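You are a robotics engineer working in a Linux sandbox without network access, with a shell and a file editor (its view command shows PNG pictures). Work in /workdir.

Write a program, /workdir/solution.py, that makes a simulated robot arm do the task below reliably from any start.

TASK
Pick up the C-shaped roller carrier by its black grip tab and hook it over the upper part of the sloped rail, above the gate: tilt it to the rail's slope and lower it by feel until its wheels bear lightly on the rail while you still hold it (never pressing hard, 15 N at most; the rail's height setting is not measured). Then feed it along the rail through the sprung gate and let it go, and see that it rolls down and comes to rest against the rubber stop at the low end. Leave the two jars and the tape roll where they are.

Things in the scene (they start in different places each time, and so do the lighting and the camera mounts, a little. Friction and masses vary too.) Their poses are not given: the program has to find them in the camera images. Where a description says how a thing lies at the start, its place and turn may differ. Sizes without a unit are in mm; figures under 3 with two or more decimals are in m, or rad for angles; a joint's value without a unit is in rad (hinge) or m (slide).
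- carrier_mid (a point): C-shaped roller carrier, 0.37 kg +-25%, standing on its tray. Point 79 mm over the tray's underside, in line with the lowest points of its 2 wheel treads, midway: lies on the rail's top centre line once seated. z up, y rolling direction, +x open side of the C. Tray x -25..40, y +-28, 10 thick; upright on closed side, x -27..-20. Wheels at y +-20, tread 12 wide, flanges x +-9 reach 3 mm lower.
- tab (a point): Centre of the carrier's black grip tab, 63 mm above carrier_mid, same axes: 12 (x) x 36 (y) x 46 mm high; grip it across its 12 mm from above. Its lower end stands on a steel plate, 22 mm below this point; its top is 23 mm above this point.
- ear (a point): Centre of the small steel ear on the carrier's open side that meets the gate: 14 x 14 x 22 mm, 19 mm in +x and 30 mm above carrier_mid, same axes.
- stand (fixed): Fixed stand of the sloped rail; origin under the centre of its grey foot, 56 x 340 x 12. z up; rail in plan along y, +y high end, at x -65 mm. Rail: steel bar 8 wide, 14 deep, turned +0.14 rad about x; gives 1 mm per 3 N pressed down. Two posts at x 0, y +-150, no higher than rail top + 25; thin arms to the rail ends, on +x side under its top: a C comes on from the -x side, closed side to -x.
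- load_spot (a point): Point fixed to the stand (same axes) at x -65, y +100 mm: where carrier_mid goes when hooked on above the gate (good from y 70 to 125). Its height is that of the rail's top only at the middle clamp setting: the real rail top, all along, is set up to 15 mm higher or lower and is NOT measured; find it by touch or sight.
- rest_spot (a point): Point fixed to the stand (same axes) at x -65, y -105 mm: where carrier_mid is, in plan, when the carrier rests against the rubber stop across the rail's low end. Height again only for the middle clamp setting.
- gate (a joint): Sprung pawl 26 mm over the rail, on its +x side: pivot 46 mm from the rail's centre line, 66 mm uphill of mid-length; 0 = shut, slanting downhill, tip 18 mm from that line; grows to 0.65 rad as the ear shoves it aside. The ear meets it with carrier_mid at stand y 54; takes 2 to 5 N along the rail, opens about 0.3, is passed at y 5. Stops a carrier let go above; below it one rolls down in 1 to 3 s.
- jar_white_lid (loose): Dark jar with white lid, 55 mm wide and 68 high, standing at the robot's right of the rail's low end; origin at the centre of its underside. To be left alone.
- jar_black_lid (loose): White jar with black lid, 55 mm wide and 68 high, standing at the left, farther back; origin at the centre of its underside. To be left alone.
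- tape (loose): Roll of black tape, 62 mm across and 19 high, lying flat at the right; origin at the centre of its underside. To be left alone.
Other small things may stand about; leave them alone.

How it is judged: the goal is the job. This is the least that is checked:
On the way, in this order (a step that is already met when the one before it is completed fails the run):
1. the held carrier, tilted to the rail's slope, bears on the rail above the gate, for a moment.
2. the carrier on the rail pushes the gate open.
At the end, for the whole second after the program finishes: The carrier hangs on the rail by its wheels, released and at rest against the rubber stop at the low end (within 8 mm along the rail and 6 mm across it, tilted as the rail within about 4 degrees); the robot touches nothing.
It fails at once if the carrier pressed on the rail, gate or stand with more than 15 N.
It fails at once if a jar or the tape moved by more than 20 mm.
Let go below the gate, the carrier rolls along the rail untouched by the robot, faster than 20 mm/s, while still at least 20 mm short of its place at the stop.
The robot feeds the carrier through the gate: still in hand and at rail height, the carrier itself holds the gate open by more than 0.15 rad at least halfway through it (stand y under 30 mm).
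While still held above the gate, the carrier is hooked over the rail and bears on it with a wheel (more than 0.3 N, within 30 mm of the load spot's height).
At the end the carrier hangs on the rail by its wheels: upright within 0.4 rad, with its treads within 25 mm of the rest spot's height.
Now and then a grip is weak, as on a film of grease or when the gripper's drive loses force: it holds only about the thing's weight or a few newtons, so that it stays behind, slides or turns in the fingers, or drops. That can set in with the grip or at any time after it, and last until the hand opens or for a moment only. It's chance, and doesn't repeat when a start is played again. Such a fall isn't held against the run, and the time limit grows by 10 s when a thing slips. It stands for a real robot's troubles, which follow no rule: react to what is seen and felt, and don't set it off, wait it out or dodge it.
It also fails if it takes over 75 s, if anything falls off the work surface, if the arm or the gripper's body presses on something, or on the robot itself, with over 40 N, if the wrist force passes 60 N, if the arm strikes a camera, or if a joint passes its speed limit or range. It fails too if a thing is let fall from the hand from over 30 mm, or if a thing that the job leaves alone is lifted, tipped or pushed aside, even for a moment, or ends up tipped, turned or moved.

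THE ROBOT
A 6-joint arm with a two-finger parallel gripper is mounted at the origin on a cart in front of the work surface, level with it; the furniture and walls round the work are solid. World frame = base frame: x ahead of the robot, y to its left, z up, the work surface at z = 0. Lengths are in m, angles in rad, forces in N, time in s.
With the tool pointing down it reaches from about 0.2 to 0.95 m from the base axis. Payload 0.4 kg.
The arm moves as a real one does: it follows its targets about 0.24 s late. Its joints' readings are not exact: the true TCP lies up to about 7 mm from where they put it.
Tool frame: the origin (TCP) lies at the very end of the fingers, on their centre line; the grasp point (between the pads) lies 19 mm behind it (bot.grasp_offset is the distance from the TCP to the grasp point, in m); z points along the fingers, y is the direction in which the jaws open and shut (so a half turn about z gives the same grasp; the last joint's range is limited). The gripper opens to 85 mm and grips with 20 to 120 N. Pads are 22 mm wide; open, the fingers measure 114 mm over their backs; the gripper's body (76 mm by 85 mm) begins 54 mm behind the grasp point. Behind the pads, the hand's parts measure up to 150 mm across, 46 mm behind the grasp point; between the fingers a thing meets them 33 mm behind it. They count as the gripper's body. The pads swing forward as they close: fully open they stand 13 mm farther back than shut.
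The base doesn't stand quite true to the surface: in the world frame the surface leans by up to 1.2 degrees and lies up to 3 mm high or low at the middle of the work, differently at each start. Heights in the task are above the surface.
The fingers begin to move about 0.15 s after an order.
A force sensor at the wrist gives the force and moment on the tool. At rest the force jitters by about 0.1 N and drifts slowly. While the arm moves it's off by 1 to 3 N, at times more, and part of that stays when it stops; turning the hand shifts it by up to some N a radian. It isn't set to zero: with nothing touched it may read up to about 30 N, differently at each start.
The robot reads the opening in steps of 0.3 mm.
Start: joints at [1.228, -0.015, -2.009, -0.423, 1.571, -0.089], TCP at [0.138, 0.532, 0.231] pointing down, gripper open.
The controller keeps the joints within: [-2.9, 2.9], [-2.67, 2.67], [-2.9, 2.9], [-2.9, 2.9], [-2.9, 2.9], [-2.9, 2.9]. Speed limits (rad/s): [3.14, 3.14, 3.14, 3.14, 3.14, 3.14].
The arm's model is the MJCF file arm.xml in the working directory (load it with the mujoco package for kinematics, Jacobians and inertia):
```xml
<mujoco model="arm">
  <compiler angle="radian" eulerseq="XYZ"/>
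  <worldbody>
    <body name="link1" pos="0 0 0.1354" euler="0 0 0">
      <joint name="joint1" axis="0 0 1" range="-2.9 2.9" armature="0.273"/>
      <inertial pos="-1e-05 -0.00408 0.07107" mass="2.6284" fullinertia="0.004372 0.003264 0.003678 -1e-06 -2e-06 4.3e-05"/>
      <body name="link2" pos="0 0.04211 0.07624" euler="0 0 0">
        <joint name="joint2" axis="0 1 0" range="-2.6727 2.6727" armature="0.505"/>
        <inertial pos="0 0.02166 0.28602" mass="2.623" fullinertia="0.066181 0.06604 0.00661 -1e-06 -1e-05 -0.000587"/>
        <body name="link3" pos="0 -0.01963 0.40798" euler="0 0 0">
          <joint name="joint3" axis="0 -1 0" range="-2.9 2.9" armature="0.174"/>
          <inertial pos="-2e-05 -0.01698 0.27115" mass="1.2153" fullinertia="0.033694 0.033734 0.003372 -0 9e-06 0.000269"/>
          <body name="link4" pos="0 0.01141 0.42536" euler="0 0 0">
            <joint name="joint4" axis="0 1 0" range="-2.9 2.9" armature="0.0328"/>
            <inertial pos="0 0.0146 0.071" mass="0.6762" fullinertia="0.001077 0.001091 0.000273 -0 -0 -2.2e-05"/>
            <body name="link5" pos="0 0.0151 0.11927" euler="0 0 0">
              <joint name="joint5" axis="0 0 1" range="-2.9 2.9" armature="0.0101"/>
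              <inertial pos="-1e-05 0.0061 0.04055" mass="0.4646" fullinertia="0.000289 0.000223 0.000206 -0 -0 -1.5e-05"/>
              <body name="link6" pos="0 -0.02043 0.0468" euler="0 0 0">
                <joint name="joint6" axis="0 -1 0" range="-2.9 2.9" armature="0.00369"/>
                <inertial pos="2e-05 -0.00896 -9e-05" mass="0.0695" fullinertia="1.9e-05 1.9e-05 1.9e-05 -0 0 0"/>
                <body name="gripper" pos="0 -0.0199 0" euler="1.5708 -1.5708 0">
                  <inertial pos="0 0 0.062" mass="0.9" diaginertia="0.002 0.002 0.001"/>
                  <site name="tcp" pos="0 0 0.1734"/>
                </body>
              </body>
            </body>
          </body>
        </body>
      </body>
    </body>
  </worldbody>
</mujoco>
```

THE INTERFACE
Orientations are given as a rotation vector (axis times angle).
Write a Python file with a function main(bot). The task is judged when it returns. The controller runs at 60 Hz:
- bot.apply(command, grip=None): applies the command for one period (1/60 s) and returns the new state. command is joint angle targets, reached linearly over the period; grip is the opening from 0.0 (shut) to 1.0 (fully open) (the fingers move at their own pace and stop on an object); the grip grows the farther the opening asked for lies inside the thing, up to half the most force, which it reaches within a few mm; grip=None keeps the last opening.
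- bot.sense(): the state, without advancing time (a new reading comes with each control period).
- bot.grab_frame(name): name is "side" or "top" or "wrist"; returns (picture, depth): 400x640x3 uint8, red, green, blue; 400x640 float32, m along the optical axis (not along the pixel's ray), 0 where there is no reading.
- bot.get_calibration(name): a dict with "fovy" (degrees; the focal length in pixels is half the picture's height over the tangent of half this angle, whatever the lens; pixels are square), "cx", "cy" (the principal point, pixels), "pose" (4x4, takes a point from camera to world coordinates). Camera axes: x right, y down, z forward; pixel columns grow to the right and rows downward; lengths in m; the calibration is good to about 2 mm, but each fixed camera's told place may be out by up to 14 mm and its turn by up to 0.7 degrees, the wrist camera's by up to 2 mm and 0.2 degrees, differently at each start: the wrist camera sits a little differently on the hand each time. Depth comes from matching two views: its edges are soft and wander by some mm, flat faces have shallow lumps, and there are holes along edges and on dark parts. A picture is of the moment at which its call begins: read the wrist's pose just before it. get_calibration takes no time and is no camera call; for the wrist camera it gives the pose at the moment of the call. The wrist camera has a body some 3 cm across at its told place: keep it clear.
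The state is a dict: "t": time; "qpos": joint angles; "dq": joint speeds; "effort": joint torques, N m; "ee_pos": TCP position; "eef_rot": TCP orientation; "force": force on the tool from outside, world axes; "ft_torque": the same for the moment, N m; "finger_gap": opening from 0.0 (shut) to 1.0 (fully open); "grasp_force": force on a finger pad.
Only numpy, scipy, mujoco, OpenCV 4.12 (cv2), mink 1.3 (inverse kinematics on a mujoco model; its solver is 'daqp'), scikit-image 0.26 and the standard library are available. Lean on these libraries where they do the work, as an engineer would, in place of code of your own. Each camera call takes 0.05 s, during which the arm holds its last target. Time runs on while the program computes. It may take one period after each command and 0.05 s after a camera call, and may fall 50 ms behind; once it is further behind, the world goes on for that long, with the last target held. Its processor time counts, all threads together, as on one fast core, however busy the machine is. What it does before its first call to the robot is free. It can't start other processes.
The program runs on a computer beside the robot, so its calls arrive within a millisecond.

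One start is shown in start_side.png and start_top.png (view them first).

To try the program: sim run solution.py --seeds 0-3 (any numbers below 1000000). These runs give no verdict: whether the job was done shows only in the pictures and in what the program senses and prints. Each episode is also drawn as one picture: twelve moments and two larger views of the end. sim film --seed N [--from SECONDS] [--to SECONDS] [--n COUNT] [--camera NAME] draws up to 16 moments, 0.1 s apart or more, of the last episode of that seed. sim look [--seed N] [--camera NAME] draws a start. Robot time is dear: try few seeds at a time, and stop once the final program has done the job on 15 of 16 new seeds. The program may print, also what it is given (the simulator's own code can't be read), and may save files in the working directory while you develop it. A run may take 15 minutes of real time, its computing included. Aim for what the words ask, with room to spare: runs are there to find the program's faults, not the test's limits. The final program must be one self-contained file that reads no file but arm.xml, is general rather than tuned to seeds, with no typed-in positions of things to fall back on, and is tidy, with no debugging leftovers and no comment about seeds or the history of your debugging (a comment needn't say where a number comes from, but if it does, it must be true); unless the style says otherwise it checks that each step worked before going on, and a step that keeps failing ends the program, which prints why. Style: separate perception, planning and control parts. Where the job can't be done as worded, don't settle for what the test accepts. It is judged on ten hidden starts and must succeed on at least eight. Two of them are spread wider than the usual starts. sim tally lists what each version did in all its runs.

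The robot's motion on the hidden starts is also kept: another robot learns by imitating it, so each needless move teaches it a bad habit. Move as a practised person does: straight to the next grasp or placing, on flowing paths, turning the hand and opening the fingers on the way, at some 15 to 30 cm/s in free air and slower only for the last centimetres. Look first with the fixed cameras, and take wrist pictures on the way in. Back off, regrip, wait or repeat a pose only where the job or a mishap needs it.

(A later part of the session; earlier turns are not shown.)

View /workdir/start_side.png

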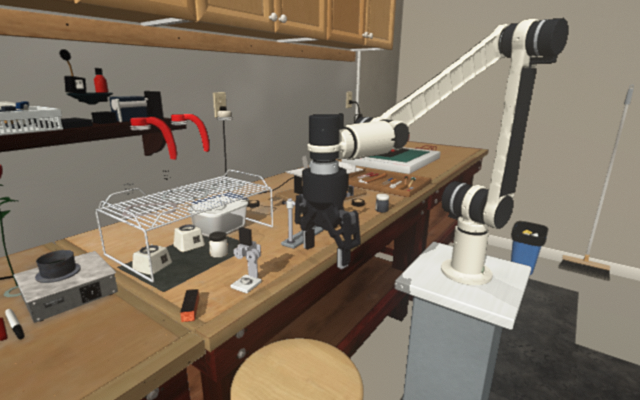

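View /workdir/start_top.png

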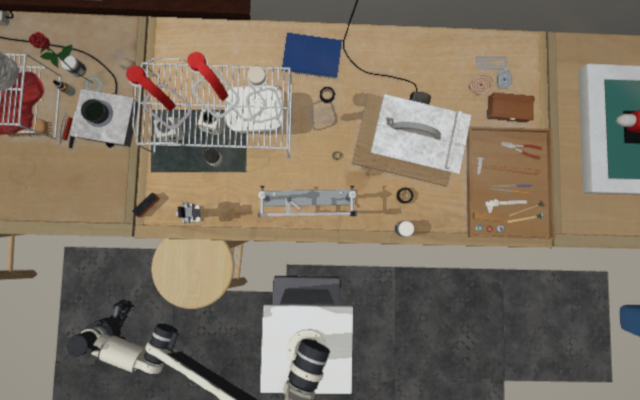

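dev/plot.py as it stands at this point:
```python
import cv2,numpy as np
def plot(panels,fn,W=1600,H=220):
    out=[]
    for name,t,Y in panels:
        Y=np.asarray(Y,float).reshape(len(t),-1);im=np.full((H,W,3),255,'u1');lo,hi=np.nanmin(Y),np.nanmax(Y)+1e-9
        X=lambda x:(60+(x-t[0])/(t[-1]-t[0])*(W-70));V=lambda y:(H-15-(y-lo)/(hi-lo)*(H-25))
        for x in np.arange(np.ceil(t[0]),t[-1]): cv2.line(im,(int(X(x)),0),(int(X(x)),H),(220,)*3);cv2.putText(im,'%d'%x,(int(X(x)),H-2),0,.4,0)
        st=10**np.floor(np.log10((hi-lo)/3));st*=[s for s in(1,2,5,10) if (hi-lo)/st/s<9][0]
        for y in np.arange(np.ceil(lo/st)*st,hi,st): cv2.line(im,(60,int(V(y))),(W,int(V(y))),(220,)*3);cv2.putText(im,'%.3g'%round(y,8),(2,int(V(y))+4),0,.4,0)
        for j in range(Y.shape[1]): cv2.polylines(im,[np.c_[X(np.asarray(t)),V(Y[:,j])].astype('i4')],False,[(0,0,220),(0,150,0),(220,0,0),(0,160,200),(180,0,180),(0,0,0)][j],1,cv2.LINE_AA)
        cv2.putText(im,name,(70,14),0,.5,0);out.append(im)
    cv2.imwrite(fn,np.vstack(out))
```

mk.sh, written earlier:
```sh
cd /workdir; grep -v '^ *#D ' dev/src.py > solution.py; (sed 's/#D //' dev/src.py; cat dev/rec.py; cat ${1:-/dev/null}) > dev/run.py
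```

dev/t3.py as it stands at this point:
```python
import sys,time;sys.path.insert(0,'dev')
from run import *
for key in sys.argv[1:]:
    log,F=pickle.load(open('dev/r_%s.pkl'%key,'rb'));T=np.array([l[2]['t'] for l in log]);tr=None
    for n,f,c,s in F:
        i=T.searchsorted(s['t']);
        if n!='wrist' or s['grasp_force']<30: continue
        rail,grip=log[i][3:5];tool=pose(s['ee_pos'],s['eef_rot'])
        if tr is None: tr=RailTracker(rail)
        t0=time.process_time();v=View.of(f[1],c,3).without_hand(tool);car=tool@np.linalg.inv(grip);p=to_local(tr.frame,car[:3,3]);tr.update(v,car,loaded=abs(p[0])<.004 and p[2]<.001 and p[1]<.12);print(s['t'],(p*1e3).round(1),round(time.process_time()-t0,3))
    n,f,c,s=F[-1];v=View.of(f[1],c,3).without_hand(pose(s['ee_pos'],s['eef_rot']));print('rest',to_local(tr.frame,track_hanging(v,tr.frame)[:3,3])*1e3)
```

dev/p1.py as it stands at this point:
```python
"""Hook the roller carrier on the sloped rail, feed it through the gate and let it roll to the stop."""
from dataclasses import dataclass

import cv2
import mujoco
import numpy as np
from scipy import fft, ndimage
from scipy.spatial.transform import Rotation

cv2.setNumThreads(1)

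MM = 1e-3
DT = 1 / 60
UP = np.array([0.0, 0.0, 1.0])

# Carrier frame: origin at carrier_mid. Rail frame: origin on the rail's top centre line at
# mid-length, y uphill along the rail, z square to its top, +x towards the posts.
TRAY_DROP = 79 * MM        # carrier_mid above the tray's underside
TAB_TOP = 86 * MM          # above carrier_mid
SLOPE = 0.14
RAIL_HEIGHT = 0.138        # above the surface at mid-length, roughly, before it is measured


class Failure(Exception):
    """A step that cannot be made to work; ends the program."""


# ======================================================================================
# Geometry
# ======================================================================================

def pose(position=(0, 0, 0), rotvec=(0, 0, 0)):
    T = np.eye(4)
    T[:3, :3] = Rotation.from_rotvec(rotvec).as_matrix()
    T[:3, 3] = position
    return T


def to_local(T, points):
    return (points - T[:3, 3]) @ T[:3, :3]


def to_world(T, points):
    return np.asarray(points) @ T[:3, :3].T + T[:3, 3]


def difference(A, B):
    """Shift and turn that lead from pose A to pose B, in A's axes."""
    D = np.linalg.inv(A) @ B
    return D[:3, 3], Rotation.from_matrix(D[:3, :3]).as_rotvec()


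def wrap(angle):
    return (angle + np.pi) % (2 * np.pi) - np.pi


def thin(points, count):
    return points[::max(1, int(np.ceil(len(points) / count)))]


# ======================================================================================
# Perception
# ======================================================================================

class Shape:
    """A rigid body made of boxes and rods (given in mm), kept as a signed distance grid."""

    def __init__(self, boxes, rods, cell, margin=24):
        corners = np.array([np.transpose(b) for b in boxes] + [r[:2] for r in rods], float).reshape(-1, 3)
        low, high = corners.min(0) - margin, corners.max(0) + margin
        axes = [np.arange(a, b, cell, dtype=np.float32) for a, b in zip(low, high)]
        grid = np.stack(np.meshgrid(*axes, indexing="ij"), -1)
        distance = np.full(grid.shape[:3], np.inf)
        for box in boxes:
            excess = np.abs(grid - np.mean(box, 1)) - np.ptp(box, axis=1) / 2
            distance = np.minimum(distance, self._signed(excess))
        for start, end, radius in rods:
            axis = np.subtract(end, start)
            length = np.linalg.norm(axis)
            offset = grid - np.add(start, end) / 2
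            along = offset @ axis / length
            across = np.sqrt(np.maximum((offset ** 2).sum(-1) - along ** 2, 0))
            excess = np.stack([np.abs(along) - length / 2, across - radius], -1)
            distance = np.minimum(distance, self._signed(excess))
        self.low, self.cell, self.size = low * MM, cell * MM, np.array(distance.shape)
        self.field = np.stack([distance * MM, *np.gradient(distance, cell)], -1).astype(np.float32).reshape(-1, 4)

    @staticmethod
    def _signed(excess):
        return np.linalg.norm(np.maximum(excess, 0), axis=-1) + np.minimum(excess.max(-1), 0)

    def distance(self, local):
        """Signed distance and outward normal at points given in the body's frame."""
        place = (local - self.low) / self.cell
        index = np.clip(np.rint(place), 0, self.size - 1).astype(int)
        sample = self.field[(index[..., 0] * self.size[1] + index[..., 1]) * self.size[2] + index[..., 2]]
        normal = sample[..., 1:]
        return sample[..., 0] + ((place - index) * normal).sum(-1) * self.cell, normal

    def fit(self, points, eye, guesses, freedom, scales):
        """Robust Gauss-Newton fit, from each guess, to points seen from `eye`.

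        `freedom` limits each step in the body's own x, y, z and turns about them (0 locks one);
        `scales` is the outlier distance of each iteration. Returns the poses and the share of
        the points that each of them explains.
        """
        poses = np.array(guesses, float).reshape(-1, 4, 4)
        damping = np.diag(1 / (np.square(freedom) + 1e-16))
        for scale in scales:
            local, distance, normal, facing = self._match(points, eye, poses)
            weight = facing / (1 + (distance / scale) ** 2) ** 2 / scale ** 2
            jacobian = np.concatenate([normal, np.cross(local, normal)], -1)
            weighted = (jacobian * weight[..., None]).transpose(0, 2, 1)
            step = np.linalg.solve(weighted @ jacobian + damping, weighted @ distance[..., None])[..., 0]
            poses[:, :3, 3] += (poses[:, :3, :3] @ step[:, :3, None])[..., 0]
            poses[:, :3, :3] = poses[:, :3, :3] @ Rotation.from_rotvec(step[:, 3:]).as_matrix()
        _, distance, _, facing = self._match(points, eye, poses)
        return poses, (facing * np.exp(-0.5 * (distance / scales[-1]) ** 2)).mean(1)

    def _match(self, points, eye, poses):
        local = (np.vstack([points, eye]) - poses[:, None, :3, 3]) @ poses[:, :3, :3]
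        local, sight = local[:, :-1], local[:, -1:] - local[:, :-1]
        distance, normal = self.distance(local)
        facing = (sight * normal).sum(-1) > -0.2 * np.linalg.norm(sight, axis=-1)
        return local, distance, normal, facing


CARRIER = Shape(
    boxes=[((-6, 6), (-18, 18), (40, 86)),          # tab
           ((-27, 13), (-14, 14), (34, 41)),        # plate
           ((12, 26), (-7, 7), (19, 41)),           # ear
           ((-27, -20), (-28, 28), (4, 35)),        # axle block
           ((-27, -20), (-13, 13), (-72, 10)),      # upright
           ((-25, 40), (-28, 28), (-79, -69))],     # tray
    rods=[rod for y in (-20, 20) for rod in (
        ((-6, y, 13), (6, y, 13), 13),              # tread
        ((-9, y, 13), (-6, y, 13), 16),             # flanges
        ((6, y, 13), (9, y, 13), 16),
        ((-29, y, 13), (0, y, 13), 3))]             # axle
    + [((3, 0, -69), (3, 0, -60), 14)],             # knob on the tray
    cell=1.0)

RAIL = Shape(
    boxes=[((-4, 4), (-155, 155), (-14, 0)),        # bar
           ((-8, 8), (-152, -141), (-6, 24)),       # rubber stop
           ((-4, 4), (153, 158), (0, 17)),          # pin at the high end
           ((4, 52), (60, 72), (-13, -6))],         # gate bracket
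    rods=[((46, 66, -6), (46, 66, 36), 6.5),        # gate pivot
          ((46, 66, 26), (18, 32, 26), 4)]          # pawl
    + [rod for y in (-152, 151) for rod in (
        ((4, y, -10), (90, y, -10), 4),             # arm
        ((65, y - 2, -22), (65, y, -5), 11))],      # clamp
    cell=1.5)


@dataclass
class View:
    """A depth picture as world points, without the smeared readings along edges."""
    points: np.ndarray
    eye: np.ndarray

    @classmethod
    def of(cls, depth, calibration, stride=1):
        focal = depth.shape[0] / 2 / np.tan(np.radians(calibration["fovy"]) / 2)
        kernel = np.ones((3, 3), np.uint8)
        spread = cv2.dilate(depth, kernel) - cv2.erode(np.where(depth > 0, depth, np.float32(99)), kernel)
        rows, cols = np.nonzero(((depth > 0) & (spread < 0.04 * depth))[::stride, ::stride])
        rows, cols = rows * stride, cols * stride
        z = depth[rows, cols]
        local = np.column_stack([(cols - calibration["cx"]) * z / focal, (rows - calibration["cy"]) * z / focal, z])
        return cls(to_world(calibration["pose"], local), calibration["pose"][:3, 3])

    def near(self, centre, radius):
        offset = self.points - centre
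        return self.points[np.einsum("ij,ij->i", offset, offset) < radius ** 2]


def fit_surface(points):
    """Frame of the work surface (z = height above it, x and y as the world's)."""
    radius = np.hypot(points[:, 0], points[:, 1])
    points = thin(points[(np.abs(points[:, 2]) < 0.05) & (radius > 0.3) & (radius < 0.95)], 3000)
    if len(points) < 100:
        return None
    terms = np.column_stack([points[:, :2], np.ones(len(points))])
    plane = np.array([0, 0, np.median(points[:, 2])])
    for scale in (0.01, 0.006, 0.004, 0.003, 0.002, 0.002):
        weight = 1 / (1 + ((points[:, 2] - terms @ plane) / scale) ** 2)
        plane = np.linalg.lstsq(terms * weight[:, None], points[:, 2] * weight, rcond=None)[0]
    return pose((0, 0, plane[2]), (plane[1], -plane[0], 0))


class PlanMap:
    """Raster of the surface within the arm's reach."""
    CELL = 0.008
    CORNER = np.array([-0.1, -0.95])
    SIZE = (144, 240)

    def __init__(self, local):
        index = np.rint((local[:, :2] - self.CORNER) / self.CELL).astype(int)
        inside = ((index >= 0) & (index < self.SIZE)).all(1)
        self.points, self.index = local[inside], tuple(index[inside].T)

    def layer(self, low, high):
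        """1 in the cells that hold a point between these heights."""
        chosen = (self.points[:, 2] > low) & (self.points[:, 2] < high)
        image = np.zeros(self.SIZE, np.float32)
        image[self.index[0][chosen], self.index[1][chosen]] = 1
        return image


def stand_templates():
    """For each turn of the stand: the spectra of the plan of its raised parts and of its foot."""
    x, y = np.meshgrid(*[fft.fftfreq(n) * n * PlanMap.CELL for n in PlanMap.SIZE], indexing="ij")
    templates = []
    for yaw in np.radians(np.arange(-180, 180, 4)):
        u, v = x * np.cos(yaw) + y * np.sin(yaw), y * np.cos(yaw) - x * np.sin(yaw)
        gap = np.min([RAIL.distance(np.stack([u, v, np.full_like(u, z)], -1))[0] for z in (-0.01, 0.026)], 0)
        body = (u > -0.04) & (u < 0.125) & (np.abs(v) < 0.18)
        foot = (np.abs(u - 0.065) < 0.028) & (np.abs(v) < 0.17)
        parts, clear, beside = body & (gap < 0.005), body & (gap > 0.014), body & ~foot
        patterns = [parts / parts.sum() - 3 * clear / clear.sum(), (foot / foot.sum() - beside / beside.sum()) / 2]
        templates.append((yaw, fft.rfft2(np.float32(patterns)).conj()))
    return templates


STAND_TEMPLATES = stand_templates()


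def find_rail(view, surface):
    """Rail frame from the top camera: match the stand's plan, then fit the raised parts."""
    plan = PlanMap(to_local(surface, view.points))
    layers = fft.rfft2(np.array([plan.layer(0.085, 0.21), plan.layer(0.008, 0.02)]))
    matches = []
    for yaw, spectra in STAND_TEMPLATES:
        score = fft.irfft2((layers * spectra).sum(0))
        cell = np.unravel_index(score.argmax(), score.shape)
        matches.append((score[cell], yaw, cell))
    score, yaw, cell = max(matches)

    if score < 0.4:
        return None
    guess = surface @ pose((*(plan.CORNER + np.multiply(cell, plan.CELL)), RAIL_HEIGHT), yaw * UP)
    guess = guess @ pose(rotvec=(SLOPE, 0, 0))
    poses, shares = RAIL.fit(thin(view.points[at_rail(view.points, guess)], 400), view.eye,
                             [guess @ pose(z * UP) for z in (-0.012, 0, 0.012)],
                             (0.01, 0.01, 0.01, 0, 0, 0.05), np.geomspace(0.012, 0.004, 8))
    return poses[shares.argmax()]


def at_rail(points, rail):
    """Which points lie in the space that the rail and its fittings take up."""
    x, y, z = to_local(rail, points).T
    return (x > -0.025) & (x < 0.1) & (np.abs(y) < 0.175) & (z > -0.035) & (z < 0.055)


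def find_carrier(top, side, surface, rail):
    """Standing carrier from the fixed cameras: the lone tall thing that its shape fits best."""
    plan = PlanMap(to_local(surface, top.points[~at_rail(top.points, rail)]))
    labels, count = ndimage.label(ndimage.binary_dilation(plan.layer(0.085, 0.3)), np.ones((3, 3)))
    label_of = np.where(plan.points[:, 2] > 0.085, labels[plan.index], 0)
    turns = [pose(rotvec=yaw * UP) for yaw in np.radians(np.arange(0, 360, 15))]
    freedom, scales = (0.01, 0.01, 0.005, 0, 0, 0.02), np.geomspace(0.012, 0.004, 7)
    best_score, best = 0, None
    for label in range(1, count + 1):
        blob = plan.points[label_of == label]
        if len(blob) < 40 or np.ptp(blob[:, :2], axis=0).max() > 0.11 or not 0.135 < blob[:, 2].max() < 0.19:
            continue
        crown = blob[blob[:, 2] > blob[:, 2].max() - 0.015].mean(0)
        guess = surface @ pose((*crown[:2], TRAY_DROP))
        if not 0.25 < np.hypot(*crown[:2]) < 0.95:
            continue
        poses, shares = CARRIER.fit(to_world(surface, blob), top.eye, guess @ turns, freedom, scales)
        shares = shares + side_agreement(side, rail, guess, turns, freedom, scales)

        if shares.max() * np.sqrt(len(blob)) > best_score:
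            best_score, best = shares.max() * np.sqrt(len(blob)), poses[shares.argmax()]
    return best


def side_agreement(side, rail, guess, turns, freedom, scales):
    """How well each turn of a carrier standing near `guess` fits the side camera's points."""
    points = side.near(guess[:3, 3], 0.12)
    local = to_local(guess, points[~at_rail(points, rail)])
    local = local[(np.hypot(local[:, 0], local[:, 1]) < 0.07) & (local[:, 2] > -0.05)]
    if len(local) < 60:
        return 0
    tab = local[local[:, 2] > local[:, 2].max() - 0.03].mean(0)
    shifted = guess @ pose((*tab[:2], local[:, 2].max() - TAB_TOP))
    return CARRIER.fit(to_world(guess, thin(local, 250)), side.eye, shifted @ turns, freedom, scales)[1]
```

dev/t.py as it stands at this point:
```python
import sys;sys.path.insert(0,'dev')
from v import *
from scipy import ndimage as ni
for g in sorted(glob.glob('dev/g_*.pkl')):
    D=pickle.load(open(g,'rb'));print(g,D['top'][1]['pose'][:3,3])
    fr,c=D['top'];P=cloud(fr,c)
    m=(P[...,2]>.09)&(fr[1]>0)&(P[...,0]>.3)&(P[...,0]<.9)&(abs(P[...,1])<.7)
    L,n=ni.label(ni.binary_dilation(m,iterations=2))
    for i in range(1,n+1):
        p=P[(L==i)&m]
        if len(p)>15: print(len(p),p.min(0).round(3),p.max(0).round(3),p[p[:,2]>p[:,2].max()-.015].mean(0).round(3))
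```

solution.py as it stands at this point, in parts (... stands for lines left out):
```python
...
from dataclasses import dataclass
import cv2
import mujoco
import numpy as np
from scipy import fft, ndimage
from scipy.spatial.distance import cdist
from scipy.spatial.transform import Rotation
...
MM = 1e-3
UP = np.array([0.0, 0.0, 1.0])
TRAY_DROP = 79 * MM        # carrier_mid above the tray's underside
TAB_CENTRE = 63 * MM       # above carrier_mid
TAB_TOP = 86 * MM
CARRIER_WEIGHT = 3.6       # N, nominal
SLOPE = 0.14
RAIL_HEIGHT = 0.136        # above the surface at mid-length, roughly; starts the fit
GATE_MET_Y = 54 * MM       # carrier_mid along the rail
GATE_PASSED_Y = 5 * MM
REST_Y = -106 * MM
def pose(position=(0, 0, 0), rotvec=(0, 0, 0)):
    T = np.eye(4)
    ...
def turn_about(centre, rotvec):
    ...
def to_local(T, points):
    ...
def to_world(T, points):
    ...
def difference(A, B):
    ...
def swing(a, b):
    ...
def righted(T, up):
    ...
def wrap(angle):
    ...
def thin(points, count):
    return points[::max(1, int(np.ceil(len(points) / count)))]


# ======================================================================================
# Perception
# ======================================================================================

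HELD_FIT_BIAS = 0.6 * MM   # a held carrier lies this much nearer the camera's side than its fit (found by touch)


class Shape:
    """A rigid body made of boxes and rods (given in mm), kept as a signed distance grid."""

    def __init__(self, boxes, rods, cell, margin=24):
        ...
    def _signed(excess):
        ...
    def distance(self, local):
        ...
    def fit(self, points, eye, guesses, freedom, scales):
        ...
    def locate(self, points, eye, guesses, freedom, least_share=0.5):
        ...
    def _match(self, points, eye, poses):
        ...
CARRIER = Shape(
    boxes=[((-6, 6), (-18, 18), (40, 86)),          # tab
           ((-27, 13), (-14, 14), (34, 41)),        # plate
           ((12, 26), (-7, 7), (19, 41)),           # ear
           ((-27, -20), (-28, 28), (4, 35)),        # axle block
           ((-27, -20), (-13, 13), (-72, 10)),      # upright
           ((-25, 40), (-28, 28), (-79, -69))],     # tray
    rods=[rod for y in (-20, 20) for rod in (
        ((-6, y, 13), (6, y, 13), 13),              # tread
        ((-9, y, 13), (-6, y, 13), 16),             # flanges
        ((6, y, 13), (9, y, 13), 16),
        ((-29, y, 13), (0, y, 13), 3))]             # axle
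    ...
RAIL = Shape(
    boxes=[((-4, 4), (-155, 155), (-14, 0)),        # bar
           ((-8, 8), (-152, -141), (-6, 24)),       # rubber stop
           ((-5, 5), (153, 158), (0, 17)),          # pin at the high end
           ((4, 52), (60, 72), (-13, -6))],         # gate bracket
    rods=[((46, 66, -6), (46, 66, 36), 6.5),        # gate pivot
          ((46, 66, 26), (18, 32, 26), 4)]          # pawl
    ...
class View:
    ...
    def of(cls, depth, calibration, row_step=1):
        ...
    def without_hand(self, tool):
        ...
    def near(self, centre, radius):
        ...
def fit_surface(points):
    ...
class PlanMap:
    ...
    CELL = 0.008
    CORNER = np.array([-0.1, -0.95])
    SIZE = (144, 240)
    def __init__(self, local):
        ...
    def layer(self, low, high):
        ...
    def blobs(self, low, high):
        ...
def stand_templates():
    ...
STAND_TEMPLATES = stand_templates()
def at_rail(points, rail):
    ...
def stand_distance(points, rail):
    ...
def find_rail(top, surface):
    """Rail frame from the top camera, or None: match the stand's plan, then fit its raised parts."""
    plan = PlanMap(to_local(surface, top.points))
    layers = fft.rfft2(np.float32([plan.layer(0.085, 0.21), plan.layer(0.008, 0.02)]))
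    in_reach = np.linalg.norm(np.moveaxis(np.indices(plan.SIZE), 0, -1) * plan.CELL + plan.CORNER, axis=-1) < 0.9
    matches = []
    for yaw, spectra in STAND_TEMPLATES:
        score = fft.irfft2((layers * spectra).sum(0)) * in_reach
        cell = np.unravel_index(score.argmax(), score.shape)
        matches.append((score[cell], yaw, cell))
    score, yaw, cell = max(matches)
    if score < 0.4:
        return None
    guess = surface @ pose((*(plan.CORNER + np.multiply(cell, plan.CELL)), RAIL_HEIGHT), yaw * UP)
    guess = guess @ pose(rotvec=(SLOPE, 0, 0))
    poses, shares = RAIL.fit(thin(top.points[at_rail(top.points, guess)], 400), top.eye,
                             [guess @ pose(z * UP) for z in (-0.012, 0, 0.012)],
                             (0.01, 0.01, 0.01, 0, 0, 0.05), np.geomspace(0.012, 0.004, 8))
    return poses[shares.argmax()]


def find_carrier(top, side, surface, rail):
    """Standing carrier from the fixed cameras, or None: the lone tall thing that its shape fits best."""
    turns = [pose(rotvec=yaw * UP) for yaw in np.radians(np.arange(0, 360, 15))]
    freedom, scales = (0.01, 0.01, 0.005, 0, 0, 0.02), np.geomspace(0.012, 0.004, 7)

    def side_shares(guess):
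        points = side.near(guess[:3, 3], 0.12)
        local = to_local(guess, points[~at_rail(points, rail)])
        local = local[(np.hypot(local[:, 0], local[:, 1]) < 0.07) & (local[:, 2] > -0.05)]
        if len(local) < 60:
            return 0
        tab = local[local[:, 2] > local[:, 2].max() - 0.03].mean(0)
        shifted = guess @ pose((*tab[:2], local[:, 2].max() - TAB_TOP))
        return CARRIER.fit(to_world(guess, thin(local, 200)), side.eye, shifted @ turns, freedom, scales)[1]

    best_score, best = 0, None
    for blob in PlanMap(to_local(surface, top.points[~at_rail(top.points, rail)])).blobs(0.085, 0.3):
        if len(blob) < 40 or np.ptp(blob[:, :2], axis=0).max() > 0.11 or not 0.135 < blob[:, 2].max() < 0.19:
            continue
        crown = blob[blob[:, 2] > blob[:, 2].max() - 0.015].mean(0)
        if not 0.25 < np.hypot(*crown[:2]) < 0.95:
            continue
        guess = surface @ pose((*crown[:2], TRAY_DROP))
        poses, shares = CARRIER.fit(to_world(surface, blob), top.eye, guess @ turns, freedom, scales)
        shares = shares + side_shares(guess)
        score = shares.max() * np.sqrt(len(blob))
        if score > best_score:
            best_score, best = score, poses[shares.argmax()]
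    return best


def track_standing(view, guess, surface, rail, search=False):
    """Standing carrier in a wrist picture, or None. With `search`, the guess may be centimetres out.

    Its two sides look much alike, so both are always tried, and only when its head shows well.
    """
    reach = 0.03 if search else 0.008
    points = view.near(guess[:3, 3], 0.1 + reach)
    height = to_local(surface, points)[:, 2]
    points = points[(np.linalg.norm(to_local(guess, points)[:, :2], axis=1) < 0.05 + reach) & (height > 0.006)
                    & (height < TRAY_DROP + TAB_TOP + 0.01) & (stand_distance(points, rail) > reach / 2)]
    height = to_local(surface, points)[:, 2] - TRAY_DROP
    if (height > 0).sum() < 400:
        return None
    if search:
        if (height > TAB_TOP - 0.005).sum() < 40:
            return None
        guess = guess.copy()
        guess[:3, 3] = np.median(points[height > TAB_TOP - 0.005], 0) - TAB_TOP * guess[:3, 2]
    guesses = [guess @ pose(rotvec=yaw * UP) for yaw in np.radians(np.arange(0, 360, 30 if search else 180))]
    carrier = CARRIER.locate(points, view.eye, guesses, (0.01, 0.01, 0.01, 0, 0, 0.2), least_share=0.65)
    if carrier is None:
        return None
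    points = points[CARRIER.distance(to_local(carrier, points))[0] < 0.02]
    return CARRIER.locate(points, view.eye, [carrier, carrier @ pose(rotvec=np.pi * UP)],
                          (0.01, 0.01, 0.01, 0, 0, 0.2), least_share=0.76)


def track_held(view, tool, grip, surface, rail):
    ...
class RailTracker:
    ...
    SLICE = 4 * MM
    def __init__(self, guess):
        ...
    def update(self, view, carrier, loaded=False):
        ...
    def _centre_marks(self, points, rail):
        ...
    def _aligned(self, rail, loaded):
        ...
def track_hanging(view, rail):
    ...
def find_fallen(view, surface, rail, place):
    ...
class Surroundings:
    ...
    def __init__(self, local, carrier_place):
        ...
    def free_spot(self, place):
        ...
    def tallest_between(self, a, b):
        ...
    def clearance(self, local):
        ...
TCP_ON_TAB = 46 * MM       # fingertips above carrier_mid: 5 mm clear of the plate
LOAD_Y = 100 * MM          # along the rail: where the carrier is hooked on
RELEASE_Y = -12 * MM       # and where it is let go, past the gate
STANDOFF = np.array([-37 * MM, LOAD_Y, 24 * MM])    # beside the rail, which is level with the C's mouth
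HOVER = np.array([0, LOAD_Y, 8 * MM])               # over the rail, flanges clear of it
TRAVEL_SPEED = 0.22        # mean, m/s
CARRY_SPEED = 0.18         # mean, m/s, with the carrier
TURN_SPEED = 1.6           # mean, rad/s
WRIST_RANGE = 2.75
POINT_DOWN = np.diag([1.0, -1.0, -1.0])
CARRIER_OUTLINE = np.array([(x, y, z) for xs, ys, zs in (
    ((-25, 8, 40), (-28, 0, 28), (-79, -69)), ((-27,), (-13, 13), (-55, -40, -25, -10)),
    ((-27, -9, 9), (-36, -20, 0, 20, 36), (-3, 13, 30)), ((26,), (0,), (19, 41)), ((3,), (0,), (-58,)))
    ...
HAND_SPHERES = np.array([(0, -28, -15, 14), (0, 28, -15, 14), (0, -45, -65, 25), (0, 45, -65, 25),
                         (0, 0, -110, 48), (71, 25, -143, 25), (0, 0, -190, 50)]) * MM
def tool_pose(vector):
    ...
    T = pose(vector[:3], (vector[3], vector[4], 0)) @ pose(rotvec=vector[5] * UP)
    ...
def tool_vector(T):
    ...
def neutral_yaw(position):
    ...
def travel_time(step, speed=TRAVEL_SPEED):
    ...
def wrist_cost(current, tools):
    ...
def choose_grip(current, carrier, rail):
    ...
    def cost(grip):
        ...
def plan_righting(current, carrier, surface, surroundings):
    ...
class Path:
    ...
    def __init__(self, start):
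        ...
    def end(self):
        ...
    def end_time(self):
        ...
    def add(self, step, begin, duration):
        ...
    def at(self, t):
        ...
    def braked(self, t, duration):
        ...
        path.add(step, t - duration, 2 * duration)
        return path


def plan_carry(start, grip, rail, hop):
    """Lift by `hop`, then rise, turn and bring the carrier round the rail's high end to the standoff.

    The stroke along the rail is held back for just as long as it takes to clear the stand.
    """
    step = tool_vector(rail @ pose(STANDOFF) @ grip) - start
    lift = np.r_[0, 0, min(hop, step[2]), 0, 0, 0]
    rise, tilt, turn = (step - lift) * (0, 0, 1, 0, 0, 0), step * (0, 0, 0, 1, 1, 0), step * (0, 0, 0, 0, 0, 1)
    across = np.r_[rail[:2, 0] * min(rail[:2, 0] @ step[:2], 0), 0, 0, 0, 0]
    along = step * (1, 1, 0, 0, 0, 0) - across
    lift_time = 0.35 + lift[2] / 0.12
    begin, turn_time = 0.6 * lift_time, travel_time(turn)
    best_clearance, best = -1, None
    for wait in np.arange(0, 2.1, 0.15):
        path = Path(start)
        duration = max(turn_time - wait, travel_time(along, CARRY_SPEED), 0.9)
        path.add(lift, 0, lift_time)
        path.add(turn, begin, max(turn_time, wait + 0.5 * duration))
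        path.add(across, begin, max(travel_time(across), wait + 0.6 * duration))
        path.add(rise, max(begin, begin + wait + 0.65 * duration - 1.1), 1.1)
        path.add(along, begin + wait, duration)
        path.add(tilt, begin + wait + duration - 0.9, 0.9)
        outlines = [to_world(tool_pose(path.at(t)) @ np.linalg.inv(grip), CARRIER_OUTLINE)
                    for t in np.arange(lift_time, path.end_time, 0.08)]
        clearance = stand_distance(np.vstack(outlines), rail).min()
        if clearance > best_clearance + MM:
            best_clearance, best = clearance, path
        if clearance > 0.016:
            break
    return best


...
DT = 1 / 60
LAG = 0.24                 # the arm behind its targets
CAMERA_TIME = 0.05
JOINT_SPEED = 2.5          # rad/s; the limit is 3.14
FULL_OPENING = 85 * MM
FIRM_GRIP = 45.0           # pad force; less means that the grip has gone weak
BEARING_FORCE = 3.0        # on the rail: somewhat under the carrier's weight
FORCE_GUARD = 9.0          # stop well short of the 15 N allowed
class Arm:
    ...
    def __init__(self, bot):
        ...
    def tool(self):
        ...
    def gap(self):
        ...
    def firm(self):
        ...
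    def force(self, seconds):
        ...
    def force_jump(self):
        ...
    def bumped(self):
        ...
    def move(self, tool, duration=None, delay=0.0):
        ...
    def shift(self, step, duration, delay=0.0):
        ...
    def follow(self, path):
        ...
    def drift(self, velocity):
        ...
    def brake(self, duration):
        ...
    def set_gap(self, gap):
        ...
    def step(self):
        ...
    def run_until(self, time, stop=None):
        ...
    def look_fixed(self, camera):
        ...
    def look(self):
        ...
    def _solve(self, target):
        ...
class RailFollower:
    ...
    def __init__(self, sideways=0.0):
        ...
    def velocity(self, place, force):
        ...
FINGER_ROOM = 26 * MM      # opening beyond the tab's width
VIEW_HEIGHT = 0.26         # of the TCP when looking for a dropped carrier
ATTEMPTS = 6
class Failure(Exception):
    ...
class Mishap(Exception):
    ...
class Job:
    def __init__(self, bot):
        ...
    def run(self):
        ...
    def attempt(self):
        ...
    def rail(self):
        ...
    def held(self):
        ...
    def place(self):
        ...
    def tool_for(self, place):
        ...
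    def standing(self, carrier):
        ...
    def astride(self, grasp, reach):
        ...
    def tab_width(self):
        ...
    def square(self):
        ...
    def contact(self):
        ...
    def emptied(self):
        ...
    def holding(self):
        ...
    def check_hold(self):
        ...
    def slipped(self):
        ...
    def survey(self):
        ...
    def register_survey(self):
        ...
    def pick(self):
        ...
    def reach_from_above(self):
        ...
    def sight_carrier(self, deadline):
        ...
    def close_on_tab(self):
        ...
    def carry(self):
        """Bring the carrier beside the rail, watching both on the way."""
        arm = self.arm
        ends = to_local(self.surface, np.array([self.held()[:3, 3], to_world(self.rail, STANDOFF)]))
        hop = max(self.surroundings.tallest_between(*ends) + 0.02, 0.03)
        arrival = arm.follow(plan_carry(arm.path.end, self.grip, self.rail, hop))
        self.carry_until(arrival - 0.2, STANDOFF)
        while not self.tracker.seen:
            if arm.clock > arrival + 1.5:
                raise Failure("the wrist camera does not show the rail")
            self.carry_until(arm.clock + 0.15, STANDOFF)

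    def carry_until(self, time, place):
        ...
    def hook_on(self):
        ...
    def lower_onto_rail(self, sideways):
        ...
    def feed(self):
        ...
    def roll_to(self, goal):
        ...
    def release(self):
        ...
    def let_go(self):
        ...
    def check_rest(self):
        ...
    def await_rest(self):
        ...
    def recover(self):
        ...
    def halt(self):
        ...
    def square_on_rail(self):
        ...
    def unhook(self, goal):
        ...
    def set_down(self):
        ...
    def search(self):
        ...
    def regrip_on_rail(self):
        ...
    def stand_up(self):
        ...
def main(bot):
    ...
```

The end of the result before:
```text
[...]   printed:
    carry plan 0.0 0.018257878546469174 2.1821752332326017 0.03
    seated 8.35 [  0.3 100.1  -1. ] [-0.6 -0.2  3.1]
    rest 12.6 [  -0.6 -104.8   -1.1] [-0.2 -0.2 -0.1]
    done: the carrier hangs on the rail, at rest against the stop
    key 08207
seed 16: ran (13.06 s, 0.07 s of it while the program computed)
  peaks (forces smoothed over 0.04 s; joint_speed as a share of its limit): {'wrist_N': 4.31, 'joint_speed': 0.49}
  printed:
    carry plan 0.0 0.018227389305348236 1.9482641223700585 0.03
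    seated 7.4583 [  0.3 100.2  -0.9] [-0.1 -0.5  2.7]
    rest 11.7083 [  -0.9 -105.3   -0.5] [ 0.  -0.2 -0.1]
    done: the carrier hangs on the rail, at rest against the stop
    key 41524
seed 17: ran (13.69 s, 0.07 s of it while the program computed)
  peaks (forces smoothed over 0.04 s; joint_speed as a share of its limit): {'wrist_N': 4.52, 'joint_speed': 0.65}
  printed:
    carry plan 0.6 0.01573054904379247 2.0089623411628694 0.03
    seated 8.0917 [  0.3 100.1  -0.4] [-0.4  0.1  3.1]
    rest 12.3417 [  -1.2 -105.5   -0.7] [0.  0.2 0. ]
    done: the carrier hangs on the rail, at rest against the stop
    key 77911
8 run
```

```bash
cd /workdir; cat > dev/audit.py <<'E'
import sys,re;sys.path.insert(0,'.');sys.path.insert(0,'dev')
from solution import *
from plot import plot
import pickle
pan=[]
for key in re.findall(r'key (\d+)',open('dev/o.txt').read()):
    log,F=pickle.load(open('dev/r_%s.pkl'%key,'rb'));R=log[-1][3]
    H=[l for l in log if l[2]['grasp_force']>5 and l[4] is not None];C=[pose(l[2]['ee_pos'],l[2]['eef_rot'])@np.linalg.inv(l[4]) for l in H];P=np.array([to_local(R,c[:3,3]) for c in C]);t=np.array([l[2]['t'] for l in H])
    cl=min(stand_distance(to_world(c,CARRIER_OUTLINE),R).min() for c,p in zip(C,P) if p[1]>.115)
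    k=np.array([l[5] is not None for l in H]);f=np.array([(l[2]['force']-l[5])@R[:3,:3] for l in H if l[5] is not None]);f=ndimage.uniform_filter1d(f,3,axis=0);p=P[k];fd=p[:,1]<.097
    print(key,'clear %.0f'%(cl*1e3),'max|F| %.1f'%np.linalg.norm(f,axis=1).max(),'Fz feed %.1f..%.1f'%(f[fd,2].min(),f[fd,2].max()),'Fx %.1f..%.1f'%(f[:,0].min(),f[:,0].max()),'gate Fy %.1f'%f[:,1].max(),'x %.1f..%.1f'%(p[fd,0].min()*1e3,p[fd,0].max()*1e3),'zmax %.1f'%(p[fd,2].max()*1e3),'release',(p[-1]*1e3).round(1),f[-1].round(1))
    T=np.array([l[2]['t'] for l in log]);v=np.linalg.norm(np.gradient(np.array([l[2]['ee_pos'] for l in log]),T,axis=0),axis=1)
    pan.append((key,T,np.c_[v*30,[abs(l[2]['dq'][5])*2 for l in log],np.interp(T,t[k],f[:,2],0,0),np.interp(T,t[k],f[:,0],0,0)]))
plot(pan[:8],'dev/a.png',H=170)
E
python dev/audit.py
```

View /workdir/dev/a.png

```text
12351 clear 24 max|F| 6.2 Fz feed 0.9..6.1 Fx -3.6..0.8 gate Fy 2.6 x -1.5..0.5 zmax -0.4 release [  0.3 -12.1  -1. ] [ 0.4 -0.   3.4]
86127 clear 11 max|F| 5.7 Fz feed 1.5..4.6 Fx -2.8..1.3 gate Fy 4.4 x -0.7..0.5 zmax -0.1 release [  0.5 -11.4  -0.1] [-0.   0.3  1.6]
92146 clear 15 max|F| 5.6 Fz feed 0.9..5.2 Fx -3.1..1.3 gate Fy 4.4 x -2.2..1.1 zmax 0.1 release [  0.1 -11.6  -0.5] [0.6 0.2 3.5]
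85299 clear 11 max|F| 6.2 Fz feed -0.0..5.2 Fx -3.1..1.2 gate Fy 4.8 x -0.8..0.9 zmax -0.3 release [  0.6 -11.5  -1.1] [ 0.2 -0.1  3.1]
33866 clear 15 max|F| 6.4 Fz feed -0.0..6.2 Fx -3.1..1.5 gate Fy 4.2 x -1.0..1.0 zmax 0.2 release [  0.9 -11.5  -0.8] [-0.7  0.2  2.6]
08207 clear 11 max|F| 5.8 Fz feed 0.0..5.8 Fx -3.2..1.2 gate Fy 3.9 x -0.9..0.7 zmax 0.1 release [  0.6 -12.9  -1.1] [-0.  -0.7  3.7]
41524 clear 17 max|F| 5.7 Fz feed 1.0..5.7 Fx -3.1..1.1 gate Fy 4.4 x -1.7..1.4 zmax -0.0 release [  0.3 -11.7  -0.6] [0.9 0.2 2.8]
77911 clear 14 max|F| 6.0 Fz feed 1.1..5.9 Fx -3.9..1.1 gate Fy 2.9 x -1.3..0.1 zmax 0.2 release [ -0.1 -12.2  -0.2] [0.5 0.7 2.9]
```

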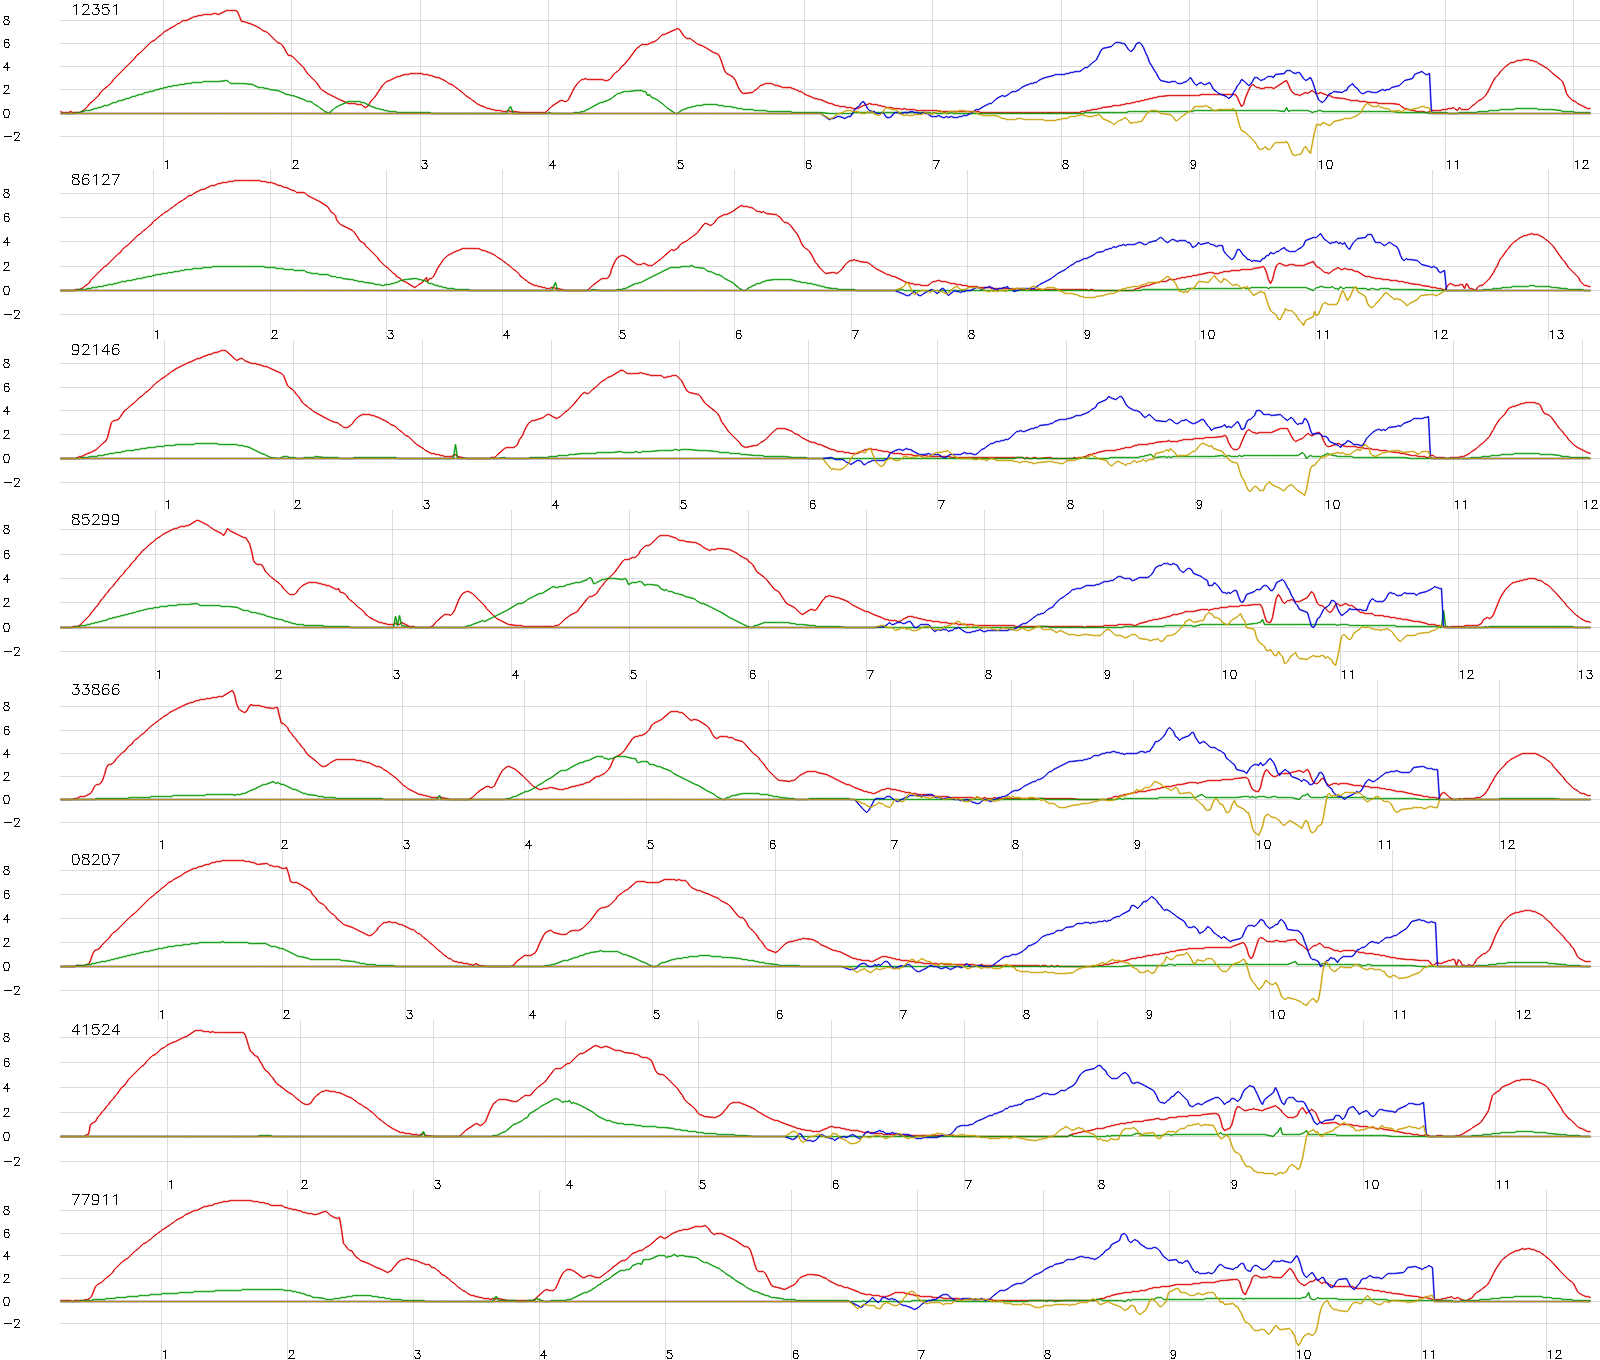

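```bash
cd /workdir; cat > dev/t6.py <<'E'
import sys,glob;sys.path.insert(0,'.')
from solution import *
import pickle
O=[]
for fn in sorted(glob.glob('dev/r_*.pkl')):
    try: log,F=pickle.load(open(fn,'rb'))
    except Exception: continue
    if log[-1][5] is None: continue
    R=log[-1][3];r0=[l for l in log if l[2]['grasp_force']>50][0][3]
    e=to_local(R@pose((0,.15,0)),to_world(r0,(0,.15,0)))*1e3
    top=View.of(F[0][1][1],F[0][2]);S=fit_surface(top.points);r=find_rail(top,S)
    x,y,z=to_local(r,top.points[at_rail(top.points,r)]).T
    bar=z[(abs(x)<.01)&(abs(y)<.135)]*1e3;piv=z[np.hypot(x-.046,y-.066)<.014].max()*1e3-36;st=z[np.hypot(x,y+.146)<.014].max(initial=0)*1e3-24
    O.append([*e,e[2]+np.percentile(bar,90),e[2]+piv,e[2]+st,e[2]+(piv+st)/2,np.degrees(difference(R,r0)[1])]);print(fn,np.round(O[-1],1),len(bar))
print(np.mean(O,0).round(1),np.std(O,0).round(1))
E
python dev/t6.py
```

```text
dev/r_03917.pkl [ -0.9   4.   -6.8 -21.6 -10.8  -4.8  -7.8   0.4] 63
dev/r_08207.pkl [  0.3   4.8  -9.2 -21.6 -15.1 -10.8 -12.9   0.3] 72
dev/r_10587.pkl [  2.2  -2.1  -2.6 -15.9  -9.1  -2.9  -6.    0.9] 28
dev/r_12351.pkl [ -1.7  -4.3  -3.6 -23.  -14.1  -4.5  -9.3   1.1] 47
dev/r_31885.pkl [  3.3   1.    1.3 -18.5 -14.8  -5.3 -10.1   1.4] 41
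dev/r_32371.pkl [  1.2  -1.1  -9.8 -12.6 -11.5  -0.5  -6.    1. ] 33
dev/r_33866.pkl [  0.5   0.9  -7.5 -22.2 -12.4  -3.   -7.7   2.3] 48
dev/r_34748.pkl [  0.8 -10.9   7.1 -15.8  -4.5  -0.6  -2.5   1.5] 23
dev/r_41524.pkl [ -4.9  -1.7  -3.1 -21.  -16.7  -2.1  -9.4   0.2] 44
dev/r_54182.pkl [  2.1  -0.2  -8.7 -27.8  -9.6  -8.   -8.8   1.1] 16
dev/r_69222.pkl [  0.5   0.3  -8.5 -20.3 -13.3  -2.4  -7.9   0.9] 49
dev/r_77911.pkl [  3.3  -1.    4.  -15.  -12.9  -4.   -8.4   0.3] 43
dev/r_79155.pkl [ -0.5  -5.1  -6.5 -20.   -9.7  -7.6  -8.7   1.1] 48
dev/r_85299.pkl [  9.8  -5.8   9.5 -16.1 -11.6  -6.2  -8.9   0.7] 11
dev/r_86127.pkl [ -0.   -2.    1.9 -22.9 -18.6 -11.5 -15.1   0.8] 32
dev/r_92146.pkl [  3.   -6.1   0.5 -17.  -11.6  -6.   -8.8   2. ] 22
[  1.2  -1.8  -2.6 -19.4 -12.3  -5.   -8.6   1. ] [3.  3.8 5.9 3.8 3.2 3.1 2.7 0.6]
```

```bash
cd /workdir; python - <<'E'
s=open('dev/src.py').read()
def rep(a,b):
    global s
    assert s.count(a)==1,(s.count(a),a)
    s=s.replace(a,b)
def between(a,b,new):
    global s
    i=s.index(a);j=s.index(b,i);s=s[:i]+new+s[j:]
between("    poses, shares = RAIL.fit(thin(top.points[at_rail","def find_carrier",'''    points = top.points[at_rail(top.points, guess)]
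    poses, shares = RAIL.fit(thin(points, 400), top.eye, [guess @ pose(z * UP) for z in (-0.012, 0, 0.012)],
                             (0.01, 0.01, 0.01, 0, 0, 0.05), np.geomspace(0.012, 0.004, 8))
    rail = poses[shares.argmax()]
    local = to_local(rail, points)      # the thin bar is smeared; the pivot and the stop give its height better
    tops = [(local[np.linalg.norm(local[:, :2] - (x, y), axis=1) < 0.014, 2], z) for x, y, z in RAIL_KNOBS]
    errors = [heights.max() + KNOB_SMEAR - z for heights, z in tops if len(heights)]
    return rail @ pose(np.clip(np.mean(errors or [0]), -0.015, 0.015) * UP)


''')
rep("HELD_FIT_BIAS = 0.6 * MM ","RAIL_KNOBS = np.array([(46, 66, 36), (0, -146, 24)]) * MM      # tops of the gate's pivot and of the stop\nKNOB_SMEAR = 8.6 * MM      # the top camera reads them this much lower than the wrist camera, on average\nHELD_FIT_BIAS = 0.6 * MM ")
between("    best_score, best = 0, None\n    for blob in PlanMap(to_local(surface, top","def track_standing",'''    plan = PlanMap(to_local(surface, top.points[~at_rail(top.points, rail)]))
    raised = plan.points[plan.points[:, 2] > 0.085]
    for cut in (0.085, 0.125, 0.145):       # the higher cuts part the tab from a close neighbour
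        found = []
        for blob in plan.blobs(cut, 0.3):
            if len(blob) < 8 or np.ptp(blob[:, :2], axis=0).max() > 0.11 or not 0.145 < blob[:, 2].max() < 0.19:
                continue
            crown = blob[blob[:, 2] > blob[:, 2].max() - 0.015].mean(0)
            body = raised[np.linalg.norm(raised[:, :2] - crown[:2], axis=1) < 0.05]
            if len(body) < 70 or not 0.25 < np.hypot(*crown[:2]) < 0.95:
                continue
            guess = surface @ pose((*crown[:2], TRAY_DROP))
            poses, shares = CARRIER.fit(to_world(surface, body), top.eye, guess @ turns, freedom, scales)
            both = shares + side_shares(guess)
            #D print("   cand", cut, crown.round(3), len(body), shares.max().round(2), both.max().round(2))
            if shares.max() > 0.55:
                found.append((both.max(), poses[both.argmax()]))
        if found:
            return max(found, key=lambda item: item[0])[1]
    return None


''')
rep("least_share=0.65)\n    if carrier is None:\n        return None\n    points","least_share=0.4)\n    if carrier is None:\n        return None\n    points")
rep('''    #D print("carry plan", wait, best_clearance, best.end_time, hop)
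    return best
''','''    #D print("carry plan", wait, best_clearance, best.end_time, hop)
    return best if best_clearance > 3 * MM else None
''')
rep("for just as long as it takes to clear the stand.\n","for just as long as it takes to clear the stand.\n    Returns None if no such path does.\n")
rep('''        arrival = arm.follow(plan_carry(arm.path.end, self.grip, self.rail, hop))
''','''        path = plan_carry(arm.path.end, self.grip, self.rail, hop)
        if path is None:
            raise Mishap("there is no clear way from here to the rail")
        arrival = arm.follow(path)
''')
open('dev/src.py','w').write(s)
E
sh dev/mk.sh; cat > dev/t7.py <<'E'
import sys,glob,time;sys.path.insert(0,'dev')
import run
from run import *
for g in sorted(glob.glob('dev/g_*.pkl')):
    D=pickle.load(open(g,'rb'));top,side=[View.of(D[n][0][1],D[n][1]) for n in('top','side')];S=fit_surface(top.points);r=find_rail(top,S);c=find_carrier(top,side,S,r)
    print(to_local(S,r[:3,3]).round(3),c[:3,3].round(3),np.degrees(np.arctan2(c[1,0],c[0,0])).round()%360)
    # with the carrier removed, what else would pass?
    t2=View(top.points[np.linalg.norm(top.points[:,:2]-c[:2,3],axis=1)>.08],top.eye)
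    if g.endswith(('6.pkl','0.pkl')): print('  without:',find_carrier(t2,side,S,r) is not None)
E
python dev/t7.py
```

```text
   cand 0.085 [0.533 0.373 0.158] 164 0.74 1.26
[ 0.434 -0.062  0.144] [0.533 0.375 0.099] 196.0
   cand 0.145 [ 0.764 -0.474  0.147] 645 0.36 0.36
   cand 0.145 [0.787 0.187 0.148] 540 0.27 0.53
  without: False
   cand 0.085 [0.527 0.476 0.159] 171 0.75 1.38
[ 0.514 -0.083  0.149] [0.529 0.482 0.089] 181.0
   cand 0.145 [ 0.691 -0.464  0.146] 695 0.37 0.37
   cand 0.145 [0.777 0.435 0.148] 455 0.07 0.27
   cand 0.145 [0.782 0.19  0.147] 431 0.32 0.6
   cand 0.145 [0.826 0.107 0.149] 485 0.3 0.3
   cand 0.145 [0.835 0.303 0.179] 663 0.16 0.49
   cand 0.145 [0.837 0.216 0.148] 617 0.25 0.66
  without: False
   cand 0.085 [0.499 0.397 0.156] 186 0.75 1.33
[0.499 0.043 0.131] [0.497 0.404 0.087] 196.0
   cand 0.085 [0.503 0.341 0.154] 125 0.76 1.46
[ 0.468 -0.014  0.137] [0.501 0.345 0.078] 225.0
   cand 0.085 [0.583 0.215 0.155] 165 0.77 1.36
[ 0.494 -0.046  0.121] [0.582 0.219 0.077] 30.0
   cand 0.085 [0.485 0.49  0.154] 177 0.73 1.49
[0.466 0.03  0.144] [0.487 0.496 0.082] 329.0
   cand 0.085 [0.526 0.255 0.156] 146 0.77 1.48
[ 0.441 -0.016  0.157] [0.528 0.257 0.085] 135.0
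   cand 0.085 [0.52  0.407 0.16 ] 202 0.71 1.48
[0.541 0.049 0.133] [0.522 0.406 0.081] 62.0
   cand 0.085 [0.43  0.311 0.157] 150 0.83 1.34
[0.498 0.046 0.139] [0.432 0.31  0.083] 16.0
   cand 0.145 [0.749 0.462 0.148] 341 0.12 0.25
   cand 0.145 [0.814 0.108 0.147] 369 0.31 0.68
  without: False
   cand 0.085 [0.45  0.344 0.159] 145 0.77 1.39
[0.547 0.072 0.148] [0.449 0.351 0.08 ] 15.0
   cand 0.145 [0.83  0.107 0.149] 349 0.32 0.32
  without: False
   cand 0.085 [0.463 0.384 0.154] 159 0.78 1.47
[ 0.429 -0.021  0.134] [0.464 0.39  0.078] 165.0
   cand 0.085 [0.465 0.307 0.158] 157 0.78 1.34
[0.514 0.064 0.152] [0.466 0.307 0.078] 44.0
   cand 0.085 [0.425 0.26  0.158] 158 0.8 1.46
[ 0.464 -0.067  0.146] [0.428 0.265 0.079] 136.0
   cand 0.085 [0.444 0.392 0.153] 164 0.76 1.35
[ 0.462 -0.018  0.127] [0.443 0.397 0.091] 195.0
   cand 0.085 [0.518 0.463 0.152] 145 0.74 1.44
[0.454 0.13  0.136] [0.517 0.469 0.074] 345.0
   cand 0.085 [0.534 0.331 0.154] 181 0.75 1.43
[ 0.499 -0.03   0.138] [0.535 0.336 0.093] 16.0
```

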